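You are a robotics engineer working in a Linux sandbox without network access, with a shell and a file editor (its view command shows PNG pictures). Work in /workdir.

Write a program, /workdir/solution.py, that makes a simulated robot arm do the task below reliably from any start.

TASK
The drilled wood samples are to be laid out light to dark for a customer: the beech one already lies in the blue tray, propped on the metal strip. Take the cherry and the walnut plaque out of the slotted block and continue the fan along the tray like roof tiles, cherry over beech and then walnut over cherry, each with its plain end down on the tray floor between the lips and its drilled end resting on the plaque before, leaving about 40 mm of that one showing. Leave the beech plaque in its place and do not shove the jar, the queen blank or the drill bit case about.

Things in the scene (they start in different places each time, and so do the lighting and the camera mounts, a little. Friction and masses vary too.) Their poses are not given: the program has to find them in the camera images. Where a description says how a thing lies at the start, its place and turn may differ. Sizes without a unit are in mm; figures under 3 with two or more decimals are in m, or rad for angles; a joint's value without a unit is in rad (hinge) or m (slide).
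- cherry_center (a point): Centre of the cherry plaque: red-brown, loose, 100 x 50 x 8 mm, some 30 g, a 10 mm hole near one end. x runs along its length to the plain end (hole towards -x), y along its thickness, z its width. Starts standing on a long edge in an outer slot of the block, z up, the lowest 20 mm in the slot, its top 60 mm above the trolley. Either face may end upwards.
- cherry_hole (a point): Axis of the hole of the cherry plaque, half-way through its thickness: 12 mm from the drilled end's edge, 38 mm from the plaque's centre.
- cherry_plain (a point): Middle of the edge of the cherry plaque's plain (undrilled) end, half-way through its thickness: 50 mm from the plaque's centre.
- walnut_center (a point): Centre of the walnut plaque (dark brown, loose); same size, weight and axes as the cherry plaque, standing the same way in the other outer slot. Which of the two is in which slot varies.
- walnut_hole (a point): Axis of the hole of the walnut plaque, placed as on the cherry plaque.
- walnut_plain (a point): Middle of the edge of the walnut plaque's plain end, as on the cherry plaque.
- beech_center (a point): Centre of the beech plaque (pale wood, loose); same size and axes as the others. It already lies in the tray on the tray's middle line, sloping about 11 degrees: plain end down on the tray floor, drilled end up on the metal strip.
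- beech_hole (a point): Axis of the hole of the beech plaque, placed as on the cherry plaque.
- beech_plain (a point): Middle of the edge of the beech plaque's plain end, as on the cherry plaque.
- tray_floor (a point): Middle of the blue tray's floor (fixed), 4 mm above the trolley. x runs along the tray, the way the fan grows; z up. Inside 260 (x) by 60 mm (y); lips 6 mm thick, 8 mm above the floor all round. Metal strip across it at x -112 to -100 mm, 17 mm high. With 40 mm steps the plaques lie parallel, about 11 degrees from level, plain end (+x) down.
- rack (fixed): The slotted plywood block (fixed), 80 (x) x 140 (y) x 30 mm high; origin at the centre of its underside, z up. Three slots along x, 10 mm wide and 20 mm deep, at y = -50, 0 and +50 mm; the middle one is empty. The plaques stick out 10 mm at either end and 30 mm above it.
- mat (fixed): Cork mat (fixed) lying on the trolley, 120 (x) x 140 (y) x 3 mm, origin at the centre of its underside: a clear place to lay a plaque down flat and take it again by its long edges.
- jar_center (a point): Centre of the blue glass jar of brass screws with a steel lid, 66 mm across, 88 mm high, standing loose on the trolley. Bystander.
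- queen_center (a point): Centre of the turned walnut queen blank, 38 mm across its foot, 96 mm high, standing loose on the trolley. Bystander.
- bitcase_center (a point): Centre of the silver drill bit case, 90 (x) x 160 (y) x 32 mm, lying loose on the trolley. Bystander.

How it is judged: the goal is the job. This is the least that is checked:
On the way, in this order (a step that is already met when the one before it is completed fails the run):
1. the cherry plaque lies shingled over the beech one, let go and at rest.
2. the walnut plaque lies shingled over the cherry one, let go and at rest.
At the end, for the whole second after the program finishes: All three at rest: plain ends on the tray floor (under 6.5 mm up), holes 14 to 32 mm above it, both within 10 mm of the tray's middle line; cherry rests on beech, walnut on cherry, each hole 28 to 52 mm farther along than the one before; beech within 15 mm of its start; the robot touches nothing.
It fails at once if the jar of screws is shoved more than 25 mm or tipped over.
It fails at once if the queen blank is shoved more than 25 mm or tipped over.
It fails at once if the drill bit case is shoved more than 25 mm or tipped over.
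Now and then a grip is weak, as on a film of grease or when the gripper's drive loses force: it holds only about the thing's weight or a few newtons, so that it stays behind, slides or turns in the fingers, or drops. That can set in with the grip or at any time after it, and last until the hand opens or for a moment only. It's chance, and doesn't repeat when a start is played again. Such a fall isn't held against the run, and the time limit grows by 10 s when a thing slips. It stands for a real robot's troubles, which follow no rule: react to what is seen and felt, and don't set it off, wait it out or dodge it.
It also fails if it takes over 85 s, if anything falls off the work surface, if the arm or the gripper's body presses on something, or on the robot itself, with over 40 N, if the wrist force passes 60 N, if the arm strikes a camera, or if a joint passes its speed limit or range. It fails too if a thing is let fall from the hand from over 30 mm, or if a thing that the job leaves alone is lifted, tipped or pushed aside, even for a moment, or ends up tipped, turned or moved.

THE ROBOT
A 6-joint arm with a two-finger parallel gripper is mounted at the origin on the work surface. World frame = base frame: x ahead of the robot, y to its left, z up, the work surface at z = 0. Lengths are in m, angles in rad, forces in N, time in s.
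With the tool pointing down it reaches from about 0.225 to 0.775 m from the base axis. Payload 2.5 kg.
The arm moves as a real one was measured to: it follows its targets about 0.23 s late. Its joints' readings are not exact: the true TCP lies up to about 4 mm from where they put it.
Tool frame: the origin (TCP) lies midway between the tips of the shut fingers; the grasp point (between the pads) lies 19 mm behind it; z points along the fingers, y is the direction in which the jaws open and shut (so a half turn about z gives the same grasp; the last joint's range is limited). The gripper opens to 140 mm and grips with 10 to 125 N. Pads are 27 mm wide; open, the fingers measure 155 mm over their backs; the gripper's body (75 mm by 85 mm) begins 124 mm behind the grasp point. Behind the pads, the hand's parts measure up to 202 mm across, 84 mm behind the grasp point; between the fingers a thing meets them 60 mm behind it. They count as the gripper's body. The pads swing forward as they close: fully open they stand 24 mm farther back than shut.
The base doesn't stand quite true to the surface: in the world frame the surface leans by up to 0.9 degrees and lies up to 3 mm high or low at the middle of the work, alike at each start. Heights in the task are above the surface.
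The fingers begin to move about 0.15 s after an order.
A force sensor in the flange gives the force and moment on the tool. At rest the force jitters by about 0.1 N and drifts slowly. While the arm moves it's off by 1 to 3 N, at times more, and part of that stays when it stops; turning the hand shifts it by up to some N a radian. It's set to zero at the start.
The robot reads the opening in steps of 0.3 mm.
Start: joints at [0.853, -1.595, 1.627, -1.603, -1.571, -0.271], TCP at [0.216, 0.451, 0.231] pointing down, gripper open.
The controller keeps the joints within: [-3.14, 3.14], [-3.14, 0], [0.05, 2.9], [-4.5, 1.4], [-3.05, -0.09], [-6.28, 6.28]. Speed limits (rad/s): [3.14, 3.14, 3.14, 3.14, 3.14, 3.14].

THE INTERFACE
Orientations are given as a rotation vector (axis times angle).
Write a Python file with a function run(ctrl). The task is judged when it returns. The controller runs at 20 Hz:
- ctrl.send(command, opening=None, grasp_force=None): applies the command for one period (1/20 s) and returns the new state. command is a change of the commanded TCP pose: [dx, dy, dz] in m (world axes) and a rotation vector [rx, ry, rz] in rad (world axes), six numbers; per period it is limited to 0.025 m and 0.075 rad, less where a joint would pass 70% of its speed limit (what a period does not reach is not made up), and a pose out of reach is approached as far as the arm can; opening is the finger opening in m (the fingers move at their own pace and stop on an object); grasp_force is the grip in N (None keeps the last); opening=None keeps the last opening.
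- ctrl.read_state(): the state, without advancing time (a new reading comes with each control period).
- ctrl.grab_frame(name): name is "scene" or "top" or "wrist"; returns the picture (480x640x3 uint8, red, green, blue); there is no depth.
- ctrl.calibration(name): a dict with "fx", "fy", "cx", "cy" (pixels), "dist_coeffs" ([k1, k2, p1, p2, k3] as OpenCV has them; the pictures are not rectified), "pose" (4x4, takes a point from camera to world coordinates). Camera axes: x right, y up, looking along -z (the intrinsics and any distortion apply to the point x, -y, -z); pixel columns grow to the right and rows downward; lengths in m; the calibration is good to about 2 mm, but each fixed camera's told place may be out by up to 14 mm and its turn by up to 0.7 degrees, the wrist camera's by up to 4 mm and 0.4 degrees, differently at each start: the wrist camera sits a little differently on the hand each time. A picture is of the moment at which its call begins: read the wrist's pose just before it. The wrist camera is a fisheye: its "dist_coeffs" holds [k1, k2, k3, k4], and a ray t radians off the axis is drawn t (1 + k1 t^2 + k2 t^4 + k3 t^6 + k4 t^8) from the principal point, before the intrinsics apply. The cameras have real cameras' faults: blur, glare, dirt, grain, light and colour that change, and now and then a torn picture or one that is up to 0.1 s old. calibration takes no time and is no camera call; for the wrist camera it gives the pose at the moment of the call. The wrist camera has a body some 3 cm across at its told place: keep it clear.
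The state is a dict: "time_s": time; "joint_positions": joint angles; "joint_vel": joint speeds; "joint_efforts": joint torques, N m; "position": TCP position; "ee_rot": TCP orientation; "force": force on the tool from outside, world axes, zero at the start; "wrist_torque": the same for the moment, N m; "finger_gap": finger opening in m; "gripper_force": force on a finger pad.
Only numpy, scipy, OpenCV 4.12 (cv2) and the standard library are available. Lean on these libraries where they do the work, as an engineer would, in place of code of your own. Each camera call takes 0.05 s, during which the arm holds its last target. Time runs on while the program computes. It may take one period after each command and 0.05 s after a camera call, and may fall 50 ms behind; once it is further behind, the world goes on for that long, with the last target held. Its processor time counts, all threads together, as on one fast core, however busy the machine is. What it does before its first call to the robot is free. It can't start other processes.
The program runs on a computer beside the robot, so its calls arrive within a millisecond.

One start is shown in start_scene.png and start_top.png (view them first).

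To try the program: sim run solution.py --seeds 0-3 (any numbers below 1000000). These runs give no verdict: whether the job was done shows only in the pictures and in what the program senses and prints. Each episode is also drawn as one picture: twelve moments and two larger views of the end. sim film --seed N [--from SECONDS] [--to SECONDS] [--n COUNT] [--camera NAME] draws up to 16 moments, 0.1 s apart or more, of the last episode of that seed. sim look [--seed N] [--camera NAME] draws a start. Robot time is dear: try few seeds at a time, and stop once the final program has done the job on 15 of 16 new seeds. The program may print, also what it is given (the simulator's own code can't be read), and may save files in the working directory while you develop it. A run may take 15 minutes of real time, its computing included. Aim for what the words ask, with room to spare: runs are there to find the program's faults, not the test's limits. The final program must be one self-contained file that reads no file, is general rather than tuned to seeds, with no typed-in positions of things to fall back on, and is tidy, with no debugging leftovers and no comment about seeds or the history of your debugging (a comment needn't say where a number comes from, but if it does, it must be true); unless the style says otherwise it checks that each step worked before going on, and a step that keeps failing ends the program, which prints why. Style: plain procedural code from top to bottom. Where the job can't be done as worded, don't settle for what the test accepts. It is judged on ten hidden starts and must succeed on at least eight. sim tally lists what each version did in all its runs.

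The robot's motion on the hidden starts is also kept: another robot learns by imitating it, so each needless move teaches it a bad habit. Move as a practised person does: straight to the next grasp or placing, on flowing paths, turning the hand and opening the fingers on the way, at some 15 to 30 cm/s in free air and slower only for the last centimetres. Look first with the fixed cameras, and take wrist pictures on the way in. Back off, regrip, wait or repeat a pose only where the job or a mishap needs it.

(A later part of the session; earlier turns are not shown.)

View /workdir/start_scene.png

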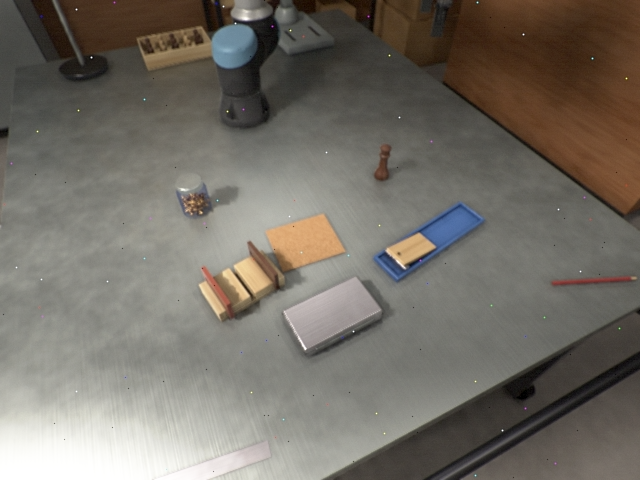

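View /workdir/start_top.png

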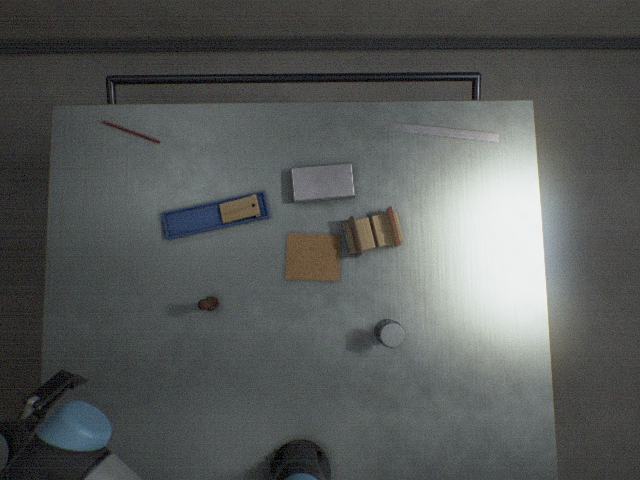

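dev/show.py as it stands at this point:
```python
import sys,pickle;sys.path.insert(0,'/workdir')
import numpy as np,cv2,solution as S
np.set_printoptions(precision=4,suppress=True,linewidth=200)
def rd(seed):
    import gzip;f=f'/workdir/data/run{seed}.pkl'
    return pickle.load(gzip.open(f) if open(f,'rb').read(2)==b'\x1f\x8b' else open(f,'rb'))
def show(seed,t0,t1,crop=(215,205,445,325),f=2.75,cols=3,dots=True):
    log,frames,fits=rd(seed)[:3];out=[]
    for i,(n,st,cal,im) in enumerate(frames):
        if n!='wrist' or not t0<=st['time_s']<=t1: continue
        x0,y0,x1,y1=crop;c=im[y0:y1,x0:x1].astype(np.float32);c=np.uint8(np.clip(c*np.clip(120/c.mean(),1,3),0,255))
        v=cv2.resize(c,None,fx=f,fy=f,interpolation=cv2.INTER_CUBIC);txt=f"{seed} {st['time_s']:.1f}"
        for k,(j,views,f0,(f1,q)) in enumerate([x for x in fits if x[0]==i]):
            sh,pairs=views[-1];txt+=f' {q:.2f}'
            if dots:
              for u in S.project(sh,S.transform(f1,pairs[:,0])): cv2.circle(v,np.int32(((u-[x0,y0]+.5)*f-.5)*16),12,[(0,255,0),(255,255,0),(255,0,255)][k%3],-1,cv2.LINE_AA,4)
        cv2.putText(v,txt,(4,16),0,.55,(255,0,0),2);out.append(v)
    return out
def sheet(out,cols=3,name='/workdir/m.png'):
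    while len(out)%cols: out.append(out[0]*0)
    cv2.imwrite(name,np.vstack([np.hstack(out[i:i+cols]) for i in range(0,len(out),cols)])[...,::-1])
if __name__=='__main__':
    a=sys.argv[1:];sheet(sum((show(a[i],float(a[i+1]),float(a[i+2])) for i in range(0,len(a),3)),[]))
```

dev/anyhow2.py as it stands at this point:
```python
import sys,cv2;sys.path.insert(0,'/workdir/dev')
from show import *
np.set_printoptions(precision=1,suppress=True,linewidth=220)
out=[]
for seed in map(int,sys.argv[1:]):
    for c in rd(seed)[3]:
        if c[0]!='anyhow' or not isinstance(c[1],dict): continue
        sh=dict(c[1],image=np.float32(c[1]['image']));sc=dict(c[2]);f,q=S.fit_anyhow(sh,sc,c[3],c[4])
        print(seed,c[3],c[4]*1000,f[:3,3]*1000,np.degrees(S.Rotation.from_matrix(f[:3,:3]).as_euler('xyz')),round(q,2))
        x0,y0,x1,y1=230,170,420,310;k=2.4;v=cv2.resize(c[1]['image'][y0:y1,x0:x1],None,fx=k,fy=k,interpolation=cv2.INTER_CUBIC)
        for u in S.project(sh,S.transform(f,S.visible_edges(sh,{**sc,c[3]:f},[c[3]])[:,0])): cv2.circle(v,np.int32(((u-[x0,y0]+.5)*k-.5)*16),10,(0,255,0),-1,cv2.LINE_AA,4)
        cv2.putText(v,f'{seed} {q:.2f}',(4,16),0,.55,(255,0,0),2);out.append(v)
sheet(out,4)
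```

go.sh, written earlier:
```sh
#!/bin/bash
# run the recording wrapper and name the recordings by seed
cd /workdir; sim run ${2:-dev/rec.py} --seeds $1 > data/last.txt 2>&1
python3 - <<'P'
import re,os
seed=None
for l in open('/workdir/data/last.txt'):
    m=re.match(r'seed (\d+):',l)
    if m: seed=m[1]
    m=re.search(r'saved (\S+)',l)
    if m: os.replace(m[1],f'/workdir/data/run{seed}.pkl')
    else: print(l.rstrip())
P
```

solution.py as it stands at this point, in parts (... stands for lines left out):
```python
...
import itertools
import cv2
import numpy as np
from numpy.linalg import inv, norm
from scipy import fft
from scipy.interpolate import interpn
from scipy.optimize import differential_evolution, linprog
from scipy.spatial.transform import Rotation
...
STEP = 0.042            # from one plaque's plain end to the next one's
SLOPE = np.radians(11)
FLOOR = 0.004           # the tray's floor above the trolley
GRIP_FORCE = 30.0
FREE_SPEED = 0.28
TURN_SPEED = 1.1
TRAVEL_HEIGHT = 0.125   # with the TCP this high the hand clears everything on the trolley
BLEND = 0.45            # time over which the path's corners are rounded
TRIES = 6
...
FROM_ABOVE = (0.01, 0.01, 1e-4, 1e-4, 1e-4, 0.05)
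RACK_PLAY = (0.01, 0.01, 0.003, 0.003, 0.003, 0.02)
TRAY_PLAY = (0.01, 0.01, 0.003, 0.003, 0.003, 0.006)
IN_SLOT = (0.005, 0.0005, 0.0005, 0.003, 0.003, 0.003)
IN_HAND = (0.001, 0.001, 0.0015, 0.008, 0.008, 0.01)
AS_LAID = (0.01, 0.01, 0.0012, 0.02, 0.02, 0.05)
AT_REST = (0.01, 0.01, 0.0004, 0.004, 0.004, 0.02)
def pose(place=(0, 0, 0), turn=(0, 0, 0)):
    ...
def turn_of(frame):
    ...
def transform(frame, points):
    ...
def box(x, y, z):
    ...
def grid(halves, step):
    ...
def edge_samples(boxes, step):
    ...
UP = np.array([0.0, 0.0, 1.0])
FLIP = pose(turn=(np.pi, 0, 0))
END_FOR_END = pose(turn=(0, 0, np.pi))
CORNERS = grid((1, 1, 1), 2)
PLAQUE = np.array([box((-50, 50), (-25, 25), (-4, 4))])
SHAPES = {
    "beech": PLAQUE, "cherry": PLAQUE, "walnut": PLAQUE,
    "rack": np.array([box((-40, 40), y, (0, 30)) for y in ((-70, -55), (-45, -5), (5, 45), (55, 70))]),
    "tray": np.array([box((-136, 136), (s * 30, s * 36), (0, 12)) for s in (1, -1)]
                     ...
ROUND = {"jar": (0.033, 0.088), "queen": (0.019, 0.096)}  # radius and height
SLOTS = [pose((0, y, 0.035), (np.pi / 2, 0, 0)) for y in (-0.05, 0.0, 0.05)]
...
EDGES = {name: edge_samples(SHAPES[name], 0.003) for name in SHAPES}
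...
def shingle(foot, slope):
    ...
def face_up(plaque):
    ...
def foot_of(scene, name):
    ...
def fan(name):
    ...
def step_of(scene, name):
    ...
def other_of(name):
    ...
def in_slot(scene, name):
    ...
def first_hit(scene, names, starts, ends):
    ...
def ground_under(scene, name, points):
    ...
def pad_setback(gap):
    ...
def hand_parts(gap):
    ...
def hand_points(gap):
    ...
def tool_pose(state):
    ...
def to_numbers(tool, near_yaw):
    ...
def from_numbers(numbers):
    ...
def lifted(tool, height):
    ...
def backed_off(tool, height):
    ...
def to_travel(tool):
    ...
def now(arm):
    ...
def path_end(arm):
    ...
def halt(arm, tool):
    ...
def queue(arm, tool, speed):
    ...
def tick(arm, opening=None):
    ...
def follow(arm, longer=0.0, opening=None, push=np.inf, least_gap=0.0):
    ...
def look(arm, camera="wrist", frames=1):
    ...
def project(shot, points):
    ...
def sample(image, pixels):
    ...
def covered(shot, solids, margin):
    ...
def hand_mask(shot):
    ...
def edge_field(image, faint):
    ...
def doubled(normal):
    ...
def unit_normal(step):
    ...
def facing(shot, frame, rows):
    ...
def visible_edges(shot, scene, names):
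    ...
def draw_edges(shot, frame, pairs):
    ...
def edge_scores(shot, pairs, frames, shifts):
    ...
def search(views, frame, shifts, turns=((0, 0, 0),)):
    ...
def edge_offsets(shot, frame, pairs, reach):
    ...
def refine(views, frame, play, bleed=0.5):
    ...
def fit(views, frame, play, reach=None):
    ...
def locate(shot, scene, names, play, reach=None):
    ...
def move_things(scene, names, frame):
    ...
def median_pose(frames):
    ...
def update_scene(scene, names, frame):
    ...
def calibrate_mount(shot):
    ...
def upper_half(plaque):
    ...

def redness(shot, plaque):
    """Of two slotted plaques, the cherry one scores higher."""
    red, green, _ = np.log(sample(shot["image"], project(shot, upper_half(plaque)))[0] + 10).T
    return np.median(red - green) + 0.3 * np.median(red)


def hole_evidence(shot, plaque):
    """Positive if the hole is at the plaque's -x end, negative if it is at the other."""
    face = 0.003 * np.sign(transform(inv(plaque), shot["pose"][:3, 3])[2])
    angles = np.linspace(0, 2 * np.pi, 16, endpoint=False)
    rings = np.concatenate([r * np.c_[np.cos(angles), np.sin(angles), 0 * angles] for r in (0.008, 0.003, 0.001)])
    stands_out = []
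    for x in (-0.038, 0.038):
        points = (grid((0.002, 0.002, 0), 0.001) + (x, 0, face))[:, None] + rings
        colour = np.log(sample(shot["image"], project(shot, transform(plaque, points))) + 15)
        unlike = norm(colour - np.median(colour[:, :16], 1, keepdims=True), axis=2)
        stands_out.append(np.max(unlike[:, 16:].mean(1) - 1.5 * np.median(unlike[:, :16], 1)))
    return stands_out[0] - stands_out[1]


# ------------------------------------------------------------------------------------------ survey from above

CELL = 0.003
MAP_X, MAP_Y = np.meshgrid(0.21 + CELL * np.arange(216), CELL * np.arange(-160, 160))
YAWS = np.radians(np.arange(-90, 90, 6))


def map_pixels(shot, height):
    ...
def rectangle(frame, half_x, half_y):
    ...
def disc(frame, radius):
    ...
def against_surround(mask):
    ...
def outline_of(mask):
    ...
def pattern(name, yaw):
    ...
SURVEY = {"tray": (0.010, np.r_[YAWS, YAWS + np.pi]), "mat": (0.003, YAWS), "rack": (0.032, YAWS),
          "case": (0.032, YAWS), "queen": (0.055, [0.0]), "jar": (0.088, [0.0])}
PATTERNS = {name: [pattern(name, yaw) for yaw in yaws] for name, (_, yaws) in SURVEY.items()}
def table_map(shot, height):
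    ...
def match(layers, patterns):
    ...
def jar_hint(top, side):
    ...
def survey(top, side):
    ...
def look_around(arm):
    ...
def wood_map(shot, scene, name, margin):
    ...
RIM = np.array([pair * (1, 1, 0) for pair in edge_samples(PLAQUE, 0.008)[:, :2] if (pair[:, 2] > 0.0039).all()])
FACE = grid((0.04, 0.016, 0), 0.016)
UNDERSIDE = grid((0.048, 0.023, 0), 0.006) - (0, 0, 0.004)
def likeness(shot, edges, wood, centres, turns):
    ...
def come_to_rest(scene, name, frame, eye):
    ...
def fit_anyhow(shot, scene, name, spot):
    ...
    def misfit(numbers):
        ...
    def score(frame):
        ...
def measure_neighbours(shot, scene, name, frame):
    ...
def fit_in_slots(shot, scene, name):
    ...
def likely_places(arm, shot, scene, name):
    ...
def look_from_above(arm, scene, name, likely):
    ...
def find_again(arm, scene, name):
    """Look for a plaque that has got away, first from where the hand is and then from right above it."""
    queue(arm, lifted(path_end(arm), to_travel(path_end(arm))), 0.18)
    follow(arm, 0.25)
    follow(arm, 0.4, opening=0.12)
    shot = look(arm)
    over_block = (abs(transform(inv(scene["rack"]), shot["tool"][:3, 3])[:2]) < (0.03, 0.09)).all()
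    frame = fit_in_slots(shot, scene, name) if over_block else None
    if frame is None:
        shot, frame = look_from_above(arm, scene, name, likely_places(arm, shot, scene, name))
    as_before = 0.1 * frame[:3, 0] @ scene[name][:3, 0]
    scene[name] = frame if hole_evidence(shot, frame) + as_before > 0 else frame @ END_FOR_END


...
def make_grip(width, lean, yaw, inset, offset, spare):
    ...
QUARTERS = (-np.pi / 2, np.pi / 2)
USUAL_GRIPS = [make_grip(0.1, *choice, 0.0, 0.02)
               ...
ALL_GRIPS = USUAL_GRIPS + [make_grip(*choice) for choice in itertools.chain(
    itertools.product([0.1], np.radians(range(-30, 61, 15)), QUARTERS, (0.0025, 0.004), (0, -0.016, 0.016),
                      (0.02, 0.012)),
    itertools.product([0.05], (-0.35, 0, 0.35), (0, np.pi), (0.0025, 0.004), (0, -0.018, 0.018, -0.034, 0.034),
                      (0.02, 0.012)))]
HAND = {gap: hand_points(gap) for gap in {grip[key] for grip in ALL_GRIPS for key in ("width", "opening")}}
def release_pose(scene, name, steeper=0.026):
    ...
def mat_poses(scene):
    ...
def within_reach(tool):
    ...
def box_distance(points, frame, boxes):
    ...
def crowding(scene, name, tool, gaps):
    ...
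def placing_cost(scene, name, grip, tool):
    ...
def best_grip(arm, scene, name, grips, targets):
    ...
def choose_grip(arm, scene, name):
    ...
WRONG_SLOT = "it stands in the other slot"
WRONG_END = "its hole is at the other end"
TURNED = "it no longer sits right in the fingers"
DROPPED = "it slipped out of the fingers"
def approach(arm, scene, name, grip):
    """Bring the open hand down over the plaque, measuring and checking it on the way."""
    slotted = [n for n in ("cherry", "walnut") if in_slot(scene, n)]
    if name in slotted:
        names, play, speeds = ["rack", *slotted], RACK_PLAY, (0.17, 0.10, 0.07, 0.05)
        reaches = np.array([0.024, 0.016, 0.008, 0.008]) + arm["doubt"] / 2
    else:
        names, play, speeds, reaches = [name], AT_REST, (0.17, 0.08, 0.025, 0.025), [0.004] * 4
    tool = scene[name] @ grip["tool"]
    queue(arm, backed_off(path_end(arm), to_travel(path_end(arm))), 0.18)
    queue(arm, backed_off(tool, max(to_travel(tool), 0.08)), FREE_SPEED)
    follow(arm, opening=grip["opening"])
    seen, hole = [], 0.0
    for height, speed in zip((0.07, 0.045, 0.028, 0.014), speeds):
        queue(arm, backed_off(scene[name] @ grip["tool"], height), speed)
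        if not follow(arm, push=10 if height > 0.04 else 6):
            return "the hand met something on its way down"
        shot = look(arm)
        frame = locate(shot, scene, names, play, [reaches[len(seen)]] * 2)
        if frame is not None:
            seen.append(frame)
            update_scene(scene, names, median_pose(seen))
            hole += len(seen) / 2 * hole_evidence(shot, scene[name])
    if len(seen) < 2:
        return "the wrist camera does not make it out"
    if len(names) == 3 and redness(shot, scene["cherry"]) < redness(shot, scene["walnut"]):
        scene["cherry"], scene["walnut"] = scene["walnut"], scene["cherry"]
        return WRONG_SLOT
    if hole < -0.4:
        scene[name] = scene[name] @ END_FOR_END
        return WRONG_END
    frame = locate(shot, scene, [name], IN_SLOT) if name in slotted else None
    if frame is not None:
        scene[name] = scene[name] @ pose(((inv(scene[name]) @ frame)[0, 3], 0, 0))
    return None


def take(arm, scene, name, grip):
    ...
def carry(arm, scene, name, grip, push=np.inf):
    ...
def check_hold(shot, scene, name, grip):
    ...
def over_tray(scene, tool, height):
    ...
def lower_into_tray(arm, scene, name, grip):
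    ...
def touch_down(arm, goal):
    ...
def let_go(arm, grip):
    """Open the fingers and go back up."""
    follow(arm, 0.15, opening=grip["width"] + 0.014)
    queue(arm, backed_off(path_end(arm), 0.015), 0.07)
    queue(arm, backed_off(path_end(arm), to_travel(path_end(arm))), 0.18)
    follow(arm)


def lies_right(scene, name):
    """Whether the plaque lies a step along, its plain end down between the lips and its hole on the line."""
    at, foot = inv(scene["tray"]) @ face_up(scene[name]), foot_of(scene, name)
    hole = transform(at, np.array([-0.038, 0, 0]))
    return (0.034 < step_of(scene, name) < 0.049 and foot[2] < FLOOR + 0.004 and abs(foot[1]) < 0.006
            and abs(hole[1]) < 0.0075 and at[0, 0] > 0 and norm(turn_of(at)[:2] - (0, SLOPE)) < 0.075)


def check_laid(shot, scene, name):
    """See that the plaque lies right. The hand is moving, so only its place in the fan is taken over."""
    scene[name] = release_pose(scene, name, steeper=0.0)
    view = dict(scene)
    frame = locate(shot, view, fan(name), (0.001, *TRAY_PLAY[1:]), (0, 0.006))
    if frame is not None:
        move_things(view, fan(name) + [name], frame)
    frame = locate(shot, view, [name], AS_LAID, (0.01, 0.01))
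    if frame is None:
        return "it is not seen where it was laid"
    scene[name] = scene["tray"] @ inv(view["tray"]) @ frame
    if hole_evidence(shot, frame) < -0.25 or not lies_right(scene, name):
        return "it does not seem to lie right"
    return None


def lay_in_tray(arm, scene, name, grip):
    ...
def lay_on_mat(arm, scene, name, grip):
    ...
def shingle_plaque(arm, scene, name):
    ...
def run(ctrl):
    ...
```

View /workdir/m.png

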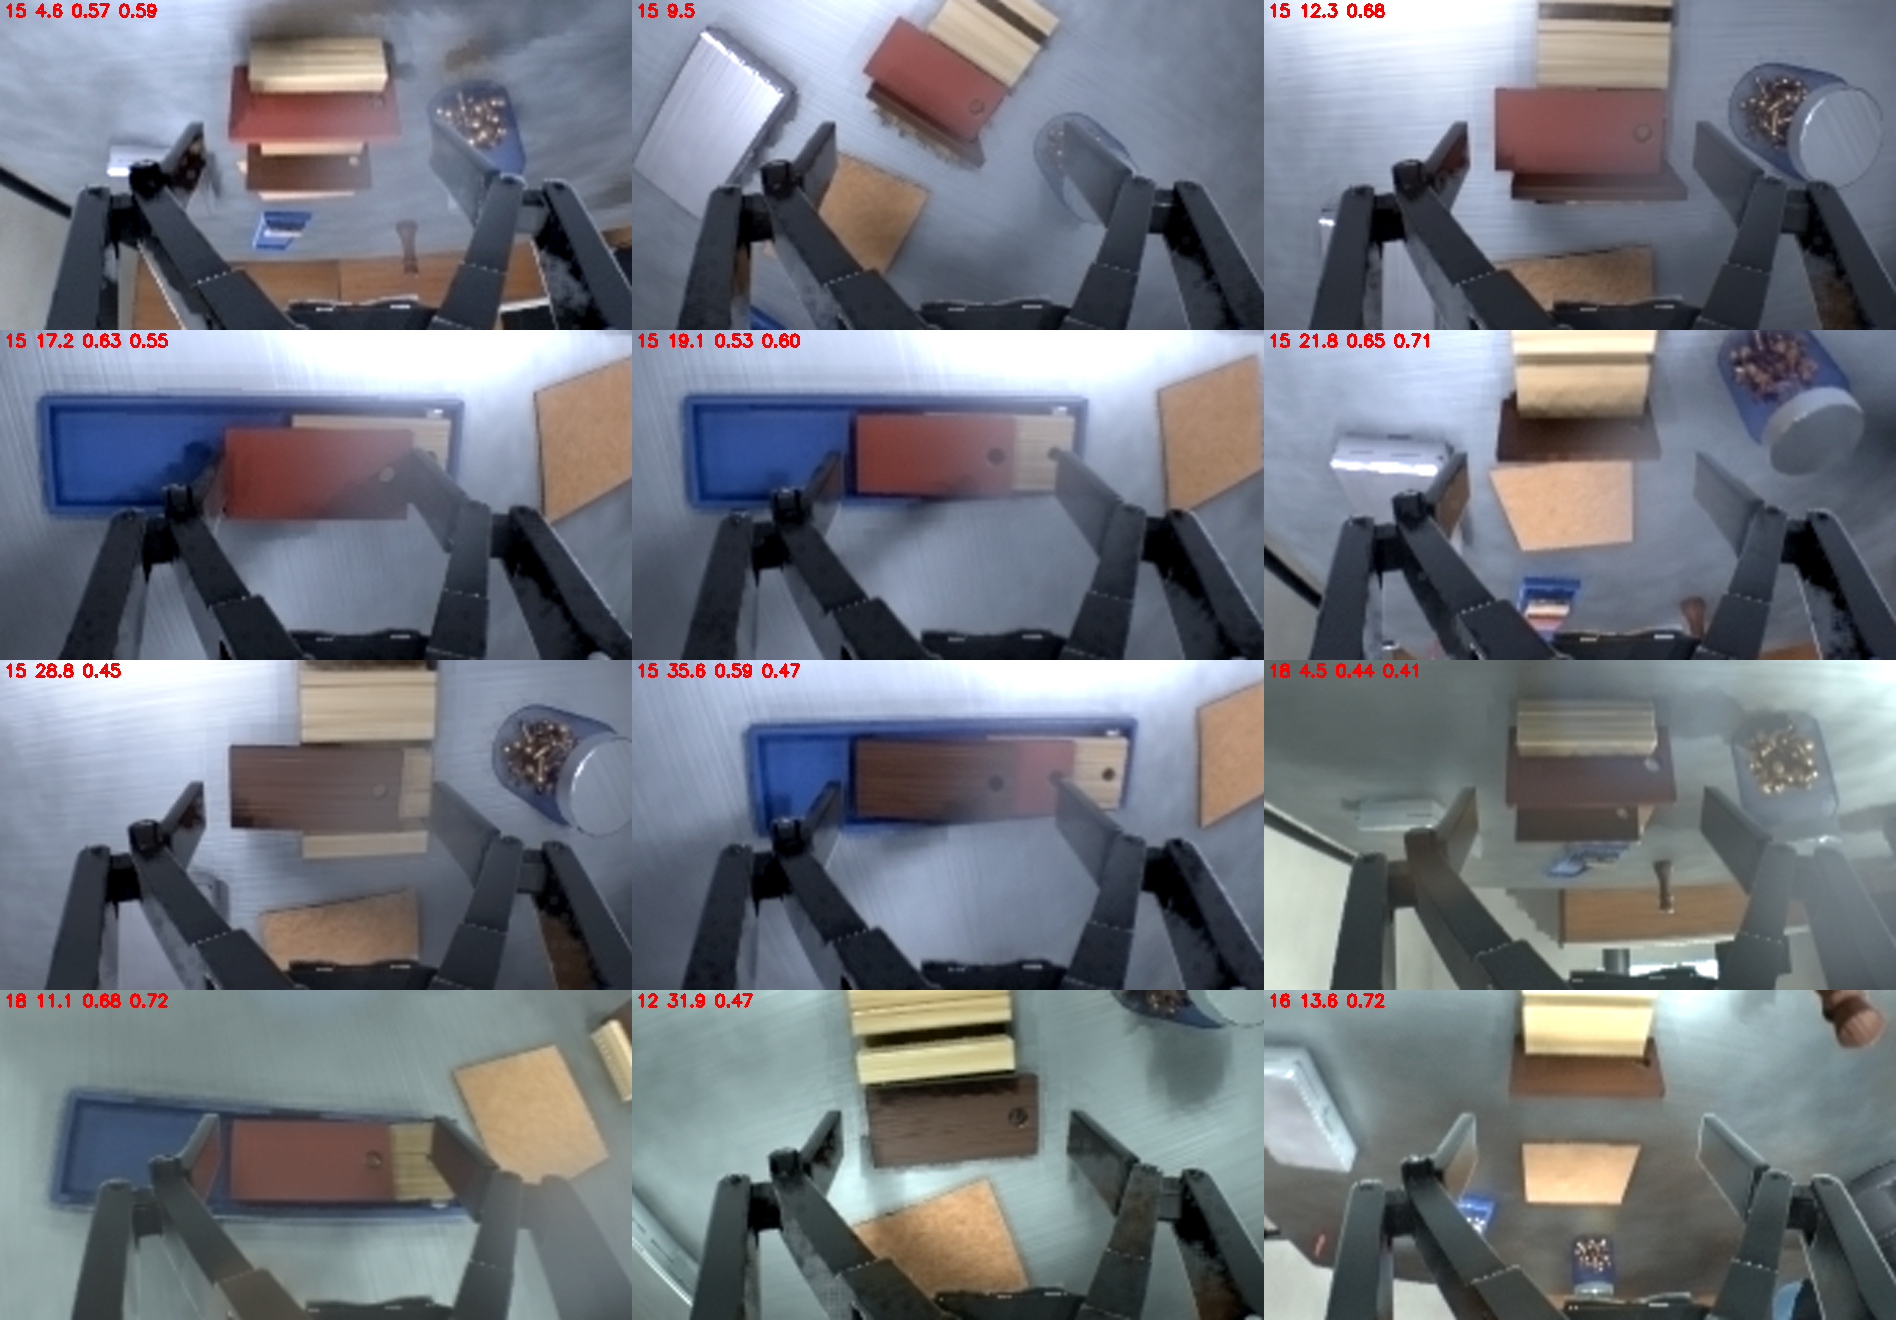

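```bash
cd /workdir && cat > dev/hole2.py <<'E'
import sys,cv2,os;sys.path.insert(0,'/workdir/dev')
from show import *
from numpy.linalg import inv,norm
from solution import grid,sample,project,transform
np.set_printoptions(precision=2,suppress=True,linewidth=220)
if not os.path.exists('data/holeset.p'):
  D=[]
  for seed in [*range(4,11),12,15,16,17,18]:
    log,frames,fits=rd(seed)[:3]
    for i,views,f0,(f1,q) in fits:
        sh,p=views[-1]
        if frames[i][0]!='wrist' or frames[i][1]['time_s']<2 or q<.33 or .09<sh['gap']<.1: continue
        if (abs(p[:,0])<(.051,.026,.005)).all() and len(p)>40: D.append((seed,round(frames[i][1]['time_s'],1),dict(sh,image=frames[i][3]),f1))
  pickle.dump(D,open('data/holeset.p','wb'))
D=pickle.load(open('data/holeset.p','rb'))
def new(shot,plaque,r0=.0035,r1=.0065,floor=.02,pct=50,detail=False):
    face=0.004*np.sign(transform(inv(plaque),shot["pose"][:3,3])[2])
    angles=np.linspace(0,2*np.pi,16,endpoint=False);circle=np.c_[np.cos(angles),np.sin(angles),0*angles]
    out=[]
    for x in(-.038,.038):
        c=(grid((.002,.002,0),.001)+(x,0,face))[:,None]
        col=[np.log(sample(shot['image'],project(shot,transform(plaque,c+r*circle)))+15) for r in (r0,.005,r1)]
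        d=norm(col[0]-col[1],axis=2)+norm(col[2]-col[1],axis=2)
        out.append(np.percentile(d,pct,axis=1).max())
    return np.log((out[0]+floor)/(out[1]+floor))
R=[]
for seed,t,sh,f in D:
    sh=dict(sh,image=np.float32(sh['image']));R.append([seed,t,S.hole_evidence(sh,f),new(sh,f),new(sh,f,pct=30),new(sh,f,pct=70),new(sh,f,.003,.007),new(sh,f,.0025,.0075,pct=40)])
R=np.array(R);print(len(R));print(R[np.argsort(R[:,2])][:22]);print(np.sort(R[:,2:],0)[:8])
E
python3 dev/hole2.py
```

```text
82
[[15.   21.8   0.01  0.03 -0.09  0.04 -0.09 -0.24]
 [18.   16.6   0.03  0.27  0.3   0.59  0.3   0.3 ]
 [15.    4.6   0.04  0.24  0.34  0.37  0.31  0.28]
 [15.   11.8   0.05  0.87  1.05  0.91  0.8   1.1 ]
 [15.   10.8   0.06  0.95  0.91  1.07  0.96  0.93]
 [15.   11.1   0.07  1.09  1.06  1.11  1.04  1.13]
 [15.   28.8   0.08  0.36  0.07  0.53  0.34  0.33]
 [15.   12.3   0.08  1.23  1.28  0.97  1.27  1.36]
 [15.   27.5   0.08  0.65  0.58  0.81  0.75  0.68]
 [15.   28.2   0.08  0.4   0.15  0.8   0.53  0.49]
 [15.   26.1   0.1   1.17  1.15  1.1   1.26  1.33]
 [15.    9.5   0.11  1.17  1.08  1.38  1.2   1.08]
 [12.   30.7   0.11  0.99  0.9   0.99  0.82  0.76]
 [12.   53.3   0.11  1.28  1.25  1.4   1.07  1.06]
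 [ 6.   11.2   0.12  0.85  1.02  0.79  0.7   0.79]
 [18.   11.1   0.12  1.68  1.53  1.68  1.68  1.66]
 [12.   54.3   0.14  1.38  1.12  1.26  1.28  1.3 ]
 [15.   27.2   0.14  0.96  1.05  0.86  1.03  1.05]
 [12.   28.9   0.15  1.29  1.21  1.35  1.3   1.15]
 [ 9.   11.2   0.15  1.5   1.49  1.33  1.49  1.36]
 [15.   35.6   0.17  0.81  0.97  0.78  0.79  0.81]
 [15.   19.1   0.2   1.29  1.47  1.18  1.33  1.43]]
[[ 0.01  0.03 -0.09  0.04 -0.09 -0.24]
 [ 0.03  0.24  0.07  0.37  0.3   0.28]
 [ 0.04  0.27  0.15  0.39  0.31  0.3 ]
 [ 0.05  0.36  0.23  0.48  0.34  0.33]
 [ 0.06  0.4   0.3   0.49  0.53  0.49]
 [ 0.07  0.65  0.34  0.51  0.7   0.67]
 [ 0.08  0.65  0.58  0.53  0.75  0.68]
 [ 0.08  0.81  0.63  0.59  0.79  0.72]]
```

```bash
cd /workdir && python3 - <<'E'
s=open('solution.py').read()
def rep(a,b):
    global s
    assert s.count(a)==1,(s.count(a),a)
    s=s.replace(a,b)
a=s.index('def hole_evidence');b=s.index('# ------------------------------------------------------------------------------------------ survey')
s=s[:a]+'''def hole_evidence(shot, plaque):
    """Log ratio of how clearly a hole's rim shows at the plaque's -x end and at its other end."""
    face = 0.004 * np.sign(transform(inv(plaque), shot["pose"][:3, 3])[2])
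    angles = np.linspace(0, 2 * np.pi, 16, endpoint=False)
    circle, clearness = np.c_[np.cos(angles), np.sin(angles), 0 * angles], []
    for x in (-0.038, 0.038):
        centres = (grid((0.002, 0.002, 0), 0.001) + (x, 0, face))[:, None]
        rings = [sample(shot["image"], project(shot, transform(plaque, centres + radius * circle)))
                 for radius in (0.0035, 0.005, 0.0065)]
        across_rim = norm(np.diff(np.log(np.array(rings) + 15), axis=0), axis=3).sum(0)
        clearness.append(np.median(across_rim, 1).max() + 0.02)
    return np.log(clearness[0] / clearness[1])


'''+s[b:]
rep("as_before = 0.1 *","as_before = 0.3 *")
rep("if hole < -0.4:","if hole < -1.5:")
rep("hole_evidence(shot, frame) < -0.25","hole_evidence(shot, frame) < -0.4")
open('solution.py','w').write(s)
E
echo '[2,2.4,3.6,0.25,0.003]' > dev/salt.json; dev/go.sh 19,20 dev/drop.py
```

```text
seed 19: ran (33.44 s, 1.69 s of it while the program computed)
  peaks (forces smoothed over 0.04 s; joint_speed as a share of its limit): {'wrist_N': 19.5, 'joint_speed': 0.49}
  printed:
     0.75 survey mount [-0.5  3.  -0.1] [536.  268.6  -0. ] [ 571.6 -225.1   -0. ] [527.8 255.9   0.6]
     0.75 plan cherry direct 120 lean 30 [ 0.  -0.9  0.5] cost 0.0 0 0
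     4.85 approach [ 558.5 -242.5    2.3] [ 558.7 -243.6    1.3] [ 558.3 -241.4    0.7] [ 558.4 -240.5   -0.5] hole 1.05 1.27 1.07 1.34
     6.00 WILL DROP after 3.07
     9.60 lower [530.6 255.5   0.4] [530.3 255.7  -0. ] hold [ 0.1 -0.2 -0. ] [ 0.1 -0.2 -0. ] [6.9 0.7 5.8]
     9.60 cherry: it slipped out of the fingers
    12.89 anyhow [531. 249.] [531.9 231.3  16.6  -0.4  11.   76.5] 1.74
    12.89 plan cherry direct 120 lean 0 [ 0. -1.  0.] cost 0.11 0.43 0
    14.99 approach [531.  254.5  -0.9] [531.2 231.3  16.6] [531.2 231.5  16.5] [530.8 231.6  16.5] [531.1 231.6  16.5] hole 2.0 1.8 1.67 1.79 1.77
    18.39 lower [530.5 254.2  -1.3] [530.8 254.5  -0.9] [530.9 254.3  -1.1] [530.9 254.4  -0.7] hold [-0.9 -0.5 -0.2] [-0.7 -0.4 -0.6] [-0.6 -0.4 -0.4] [-0.6 -0.6 -1. ]
    19.24 touch 0.5
    20.09 laid foot [27.6  2.6  3.7] [ 0.5 10.8  1.5] hole 1.82
    20.09 cherry laid, 42 mm along from the beech
    20.16 plan walnut direct 120 lean -30 [0.  0.9 0.5] cost 1.05 0 0
    22.91 approach - [ 560.2 -242.2    1. ] [ 560.5 -242.5    0.7] [ 560.2 -242.8    1.1] hole 2.44 2.49 2.47
    24.01 WILL DROP after 3.41
    27.66 lower [530.2 255.6  -0.9] [531.9 254.7  -0.6] [532.3 254.6  -0.8] [532.2 254.9  -1.4] hold [-0.5 -0.7 -0. ] [-0.2 -1.6 -0.2] [-0.2 -1.4 -0.2] [-0.9 -0.3  0. ]
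    28.06 touch 8.8
    28.11 lower
    28.11 walnut: it slipped out of the fingers
    31.27 anyhow [528. 294.] [537.1 278.6  15.7  -0.   10.7  77.2] 1.61
    31.27 walnut laid, 44 mm along from the cherry
seed 20: ran (25.67 s, 2.17 s of it while the program computed)
  peaks (forces smoothed over 0.04 s; joint_speed as a share of its limit): {'wrist_N': 6.77, 'joint_speed': 0.58}
  printed:
     0.59 survey mount [-1.   0.5  0.5] [549.9 161.8   0. ] [ 579.  -275.4    0. ] [553.4 170.3   1.5]
     0.74 plan cherry direct 120 lean -30 [0.  0.9 0.5] cost 1.39 0 0
     4.69 approach [ 580.2 -265.7    1.7] [ 580.4 -267.5    1.7] [ 579.4 -265.1    2.2] [ 579.3 -265.3    2. ] hole 0.52 1.16 1.7 1.59
     5.79 WILL DROP after 2.99
     9.29 lower [556.9 166.4   2.4] [556.5 169.6   1.1] [556.5 169.6   0.5] hold [-0.9 -0.5  0.6] [-1.  -0.4  0.5] [-1.2 -0.2  0.2]
     9.29 cherry: it slipped out of the fingers
    12.74 anyhow [552. 159.] [552.6 147.7  18.   -0.3  11.   89.2] 1.83
    12.74 cherry laid, 41 mm along from the beech
    12.81 plan walnut direct 120 lean 30 [ 0.   0.9 -0.5] cost 0.42 0 0.07
    15.36 approach [555.5 169.4   0.8] [ 581.7 -265.5    1.4] [ 579.1 -266.     0.5] [ 579.1 -265.8    0.9] [ 578.7 -265.6    0.7] hole 2.92 0.7 0.53 1.77 1.39
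    16.51 WILL DROP after 3.08
    20.16 lower [554.9 169.7   0.9] [554.7 169.9   1.1] hold [ 0.3 -0.8 -0.3] [ 0.4 -0.8 -0.4] -
    20.16 walnut: it slipped out of the fingers
    23.54 anyhow [558. 195.] [555.3 186.9  19.9  -1.3  11.   84.2] 1.66
    23.54 walnut laid, 38 mm along from the cherry
seed 19 drawn, picture: /workdir/pics/film_45_19.png
seed 20 drawn, picture: /workdir/pics/film_45_20.png
2 run
```

View /workdir/pics/film_45_19.png

View /workdir/pics/film_45_20.png

```bash
cd /workdir && python3 dev/anyhow2.py 19 20
```

View /workdir/m.png

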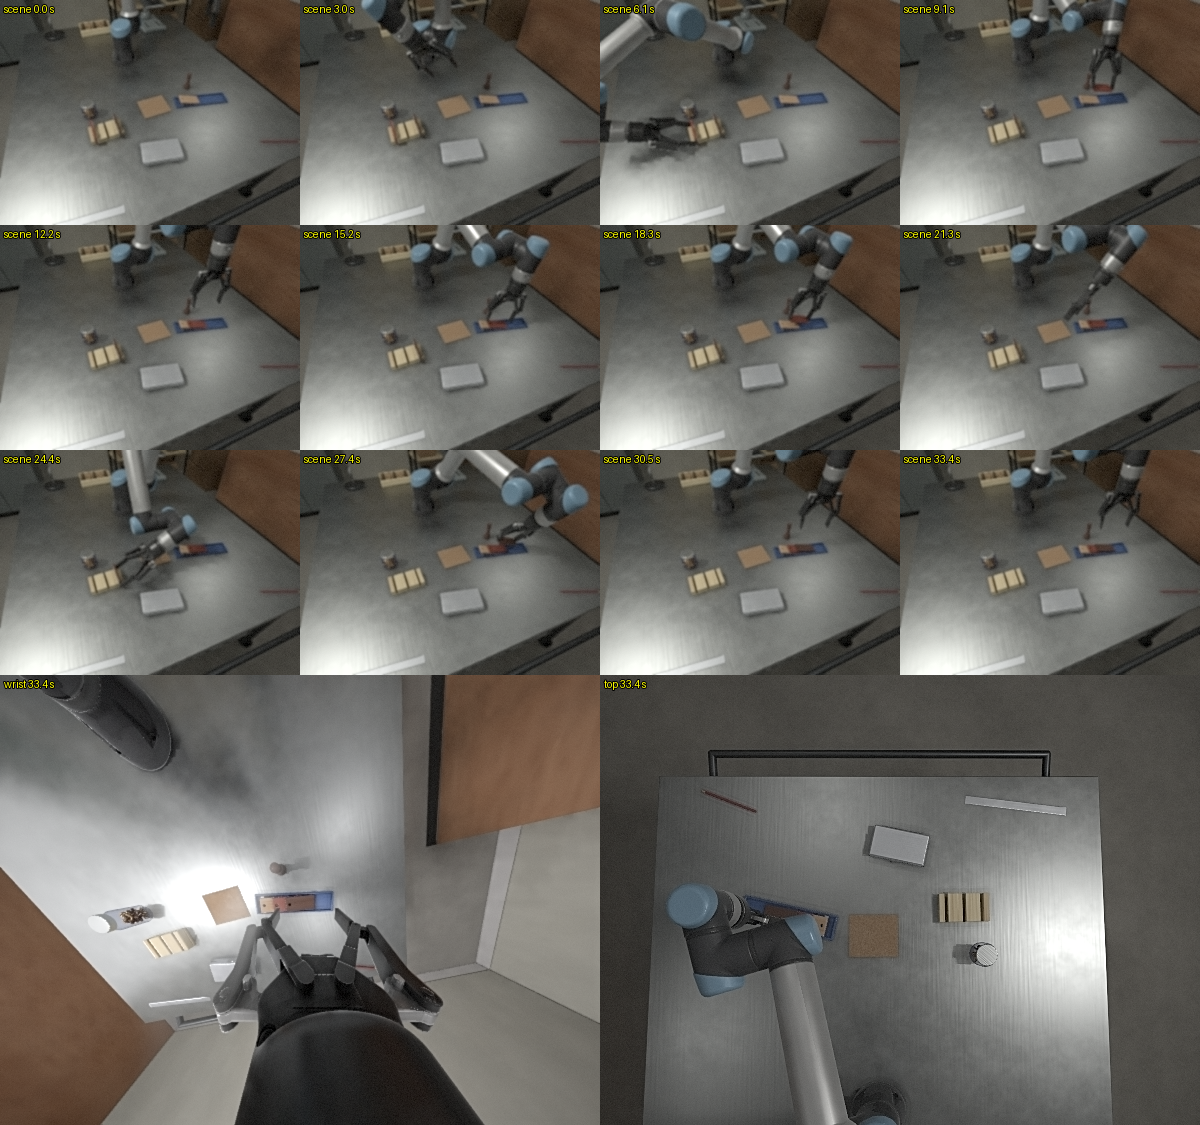

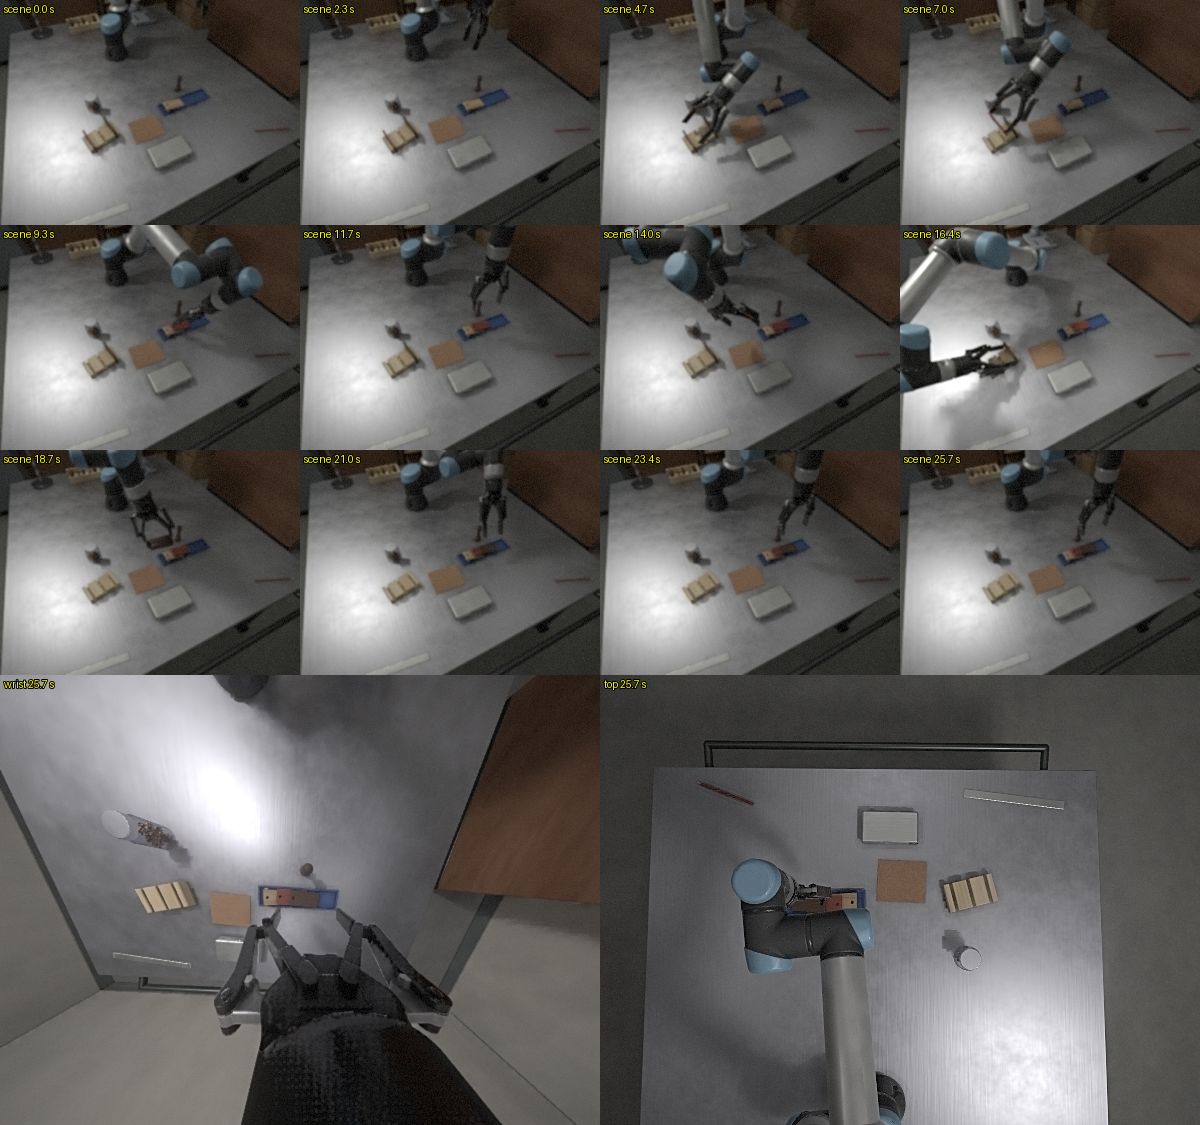

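```text
19 cherry [531. 249.] [531.8 231.2  16.2] [-0.5 11.  75.9] 1.78
19 walnut [528. 294.] [536.9 278.6  16.1] [-0.  10.7 77. ] 1.62
20 cherry [552. 159.] [552.5 147.6  18.2] [-0.3 11.  88.9] 1.83
20 walnut [558. 195.] [555.2 187.   20.7] [-1.3 11.  84.2] 1.66
```

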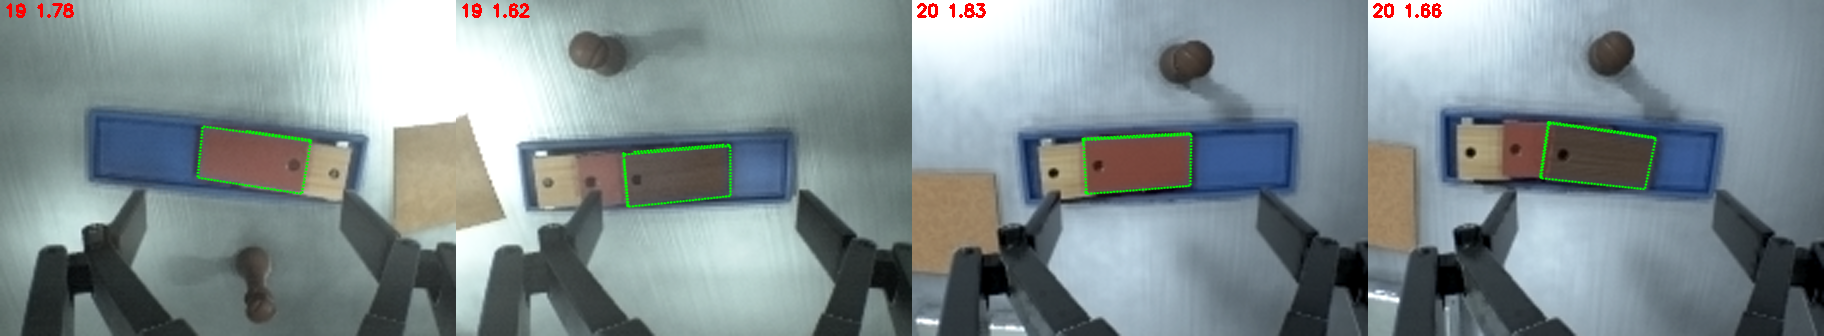

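```bash
cd /workdir && python3 - <<'E'
s=open('solution.py').read()
a=s.index('def lies_right');b=s.index('def check_laid')
s=s[:a]+'''def lies_right(scene, name):
    """Whether the plaque lies straight and a step along, its plain end down between the lips."""
    foot, turn = foot_of(scene, name), turn_of(inv(scene["tray"]) @ face_up(scene[name]))
    return (0.034 < step_of(scene, name) < 0.049 and foot[2] < FLOOR + 0.004 and abs(foot[1]) < 0.005
            and norm(turn - (0, SLOPE, 0)) < 0.08)


'''+s[b:]
open('solution.py','w').write(s)
E
echo '[3,1.0,2.4,0.05,0.0002]' > dev/salt.json; dev/go.sh 21,22 dev/drop.py
```

```text
seed 21: ran (41.53 s, 0.88 s of it while the program computed)
  peaks (forces smoothed over 0.04 s; joint_speed as a share of its limit): {'wrist_N': 14.88, 'joint_speed': 0.56}
  printed:
     0.62 survey mount [-2.5  0.5  0.7] [608.6 288.3   0. ] [ 640.5 -196.     0. ] [598.8 272.2   1.7]
     0.62 plan cherry direct 120 lean 45 [ 0.  -0.7  0.7] cost 0.0 0 0
     4.72 approach [ 627.7 -208.4    2.5] [ 627.6 -208.6    1.6] [ 627.8 -206.6    1. ] [ 628.  -206.5    1.4] hole 1.02 1.28 1.46 1.41
     5.88 WILL DROP after 1.46
     9.62 lower [597.1 270.9   0.4] [597.  271.2   0.4] [596.9 271.4  -0. ] [596.6 271.5  -0.3] hold [ 0.1  0.6 -0.3] [ 0.1  0.5 -0. ] [ 0.   0.6 -0.9] [ 0.   0.6 -1. ]
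    10.47 touch 1.6
    11.28 laid foot [27.   1.2  4.4] [-0.6 11.  -0.5] hole 2.99
    11.28 cherry laid, 41 mm along from the beech
    11.28 plan walnut direct 120 lean 45 [ 0.  -0.7  0.7] cost 0.0 0 0
    14.18 approach [ 627.2 -211.2    0.9] [ 627.6 -208.5    0.4] [ 627.9 -207.5    0.4] [ 628.  -207.9    1.5] hole 0.75 0.98 1.41 1.44
    15.32 WILL DROP after 1.35
    16.12 lower
    16.12 walnut: it slipped out of the fingers
    16.93 slots [ 636.2 -158.5   35.6   90.    -0.   -10.6]
    16.93 plan walnut direct 120 lean 45 [ 0.  -0.7  0.7] cost 0.0 0 0
    18.12 approach [ 627.9 -208.2    0.9] [ 627.9 -208.2    0.6] [ 628.  -207.8    1. ] [ 628.1 -207.8    1.3] hole 1.53 1.27 1.2 1.52 1.4
    22.38 lower [597.1 271.6   0.1] [597.3 271.5  -0.8] hold [ -5.7  -0.3 -10.9] [ -5.6  -0.2 -11. ]
    27.38 touch 1.3
    28.18 walnut: it is on the mat, to be taken again
    31.11 anyhow [639. -21.] [639.7 -10.    7.8  -0.   -0.  -90. ] 1.92
    31.11 plan walnut direct 120 lean 0 [ 0. -1.  0.] cost 0.11 0 0
    33.11 approach [636.1 -12.    1. ] [804.4 -15.9   1. ] [639.2 -10.    7.8] [638.7 -10.1   7.8] [638.6  -9.6   7.8] [638.5  -9.9   7.8] hole -1.41 1.36 1.3 1.89 1.62
    37.56 lower [598.9 272.   -0.2] [598.9 272.    0.9] [598.7 272.2   0.7] [598.5 272.2   0.3] hold [ 0.5 -0.3 -0.2] [ 0.5 -0.2 -0.2] [ 0.5 -0.2 -0.2] [ 0.5 -0.3 -0.4]
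    38.61 touch -1.1
    39.46 laid foot [69.6 -1.3  3.8] [ 0.1 11.1  0.2] hole 1.9
    39.46 walnut laid, 43 mm along from the cherry
seed 22: ran (22.77 s, 0.37 s of it while the program computed)
  peaks (forces smoothed over 0.04 s; joint_speed as a share of its limit): {'wrist_N': 15.57, 'joint_speed': 0.49}
  printed:
     0.62 survey mount [ 0.1  0.1 -2.2] [594.6 207.4   0. ] [ 589.1 -208.7    0. ] [599.8 212.    1.7]
     0.62 plan cherry direct 120 lean 40 [ 0.  -0.8  0.6] cost 0.0 0 0
     4.72 approach [ 594.4 -206.     2.1] [ 594.5 -206.9    0.5] [ 593.7 -203.9   -0.1] [ 593.8 -204.3    1.1] hole 0.78 1.99 1.57 1.71
     5.83 WILL DROP after 1.74
     9.57 lower [598.6 207.6   0.7] [598.6 208.    0.8] [598.4 208.1  -0.1] [598.3 208.1  -0.3] hold [ 0.5  0.3 -1.1] [ 0.6  0.2 -1.1] [ 0.   0.1 -0.6] [-0.   0.2 -0.7]
    10.38 touch 1.7
    11.18 laid foot [27.6  0.7  4. ] [-0.5 11.1 -0.3] hole 2.09
    11.18 cherry laid, 42 mm along from the beech
    11.18 plan walnut direct 120 lean 35 [ 0.  -0.8  0.6] cost 0.0 0 0
    14.07 approach [ 594.6 -209.8    2.5] [ 594.3 -208.     2.1] [ 593.6 -206.7    1.2] [ 593.2 -206.1    1.2] hole 1.0 2.19 2.36 2.34
    15.22 WILL DROP after 1.46
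    18.98 lower [598.5 207.8  -0.5] [598.3 208.   -0.5] [598.2 208.3  -0.2] [598.2 208.6   0.8] hold [-0.6 -0.2 -0. ] [-0.4 -0.1 -0.5] [-0.3  0.1 -0.9] [-0.3  0.  -1. ]
    19.82 touch 0.2
    20.62 laid foot [69.1  0.2  4.3] [-0.6 11.1 -0.4] hole 1.06
    20.62 walnut laid, 42 mm along from the cherry
seed 21 drawn, picture: /workdir/pics/film_47_21.png
seed 22 drawn, picture: /workdir/pics/film_47_22.png
2 run
```

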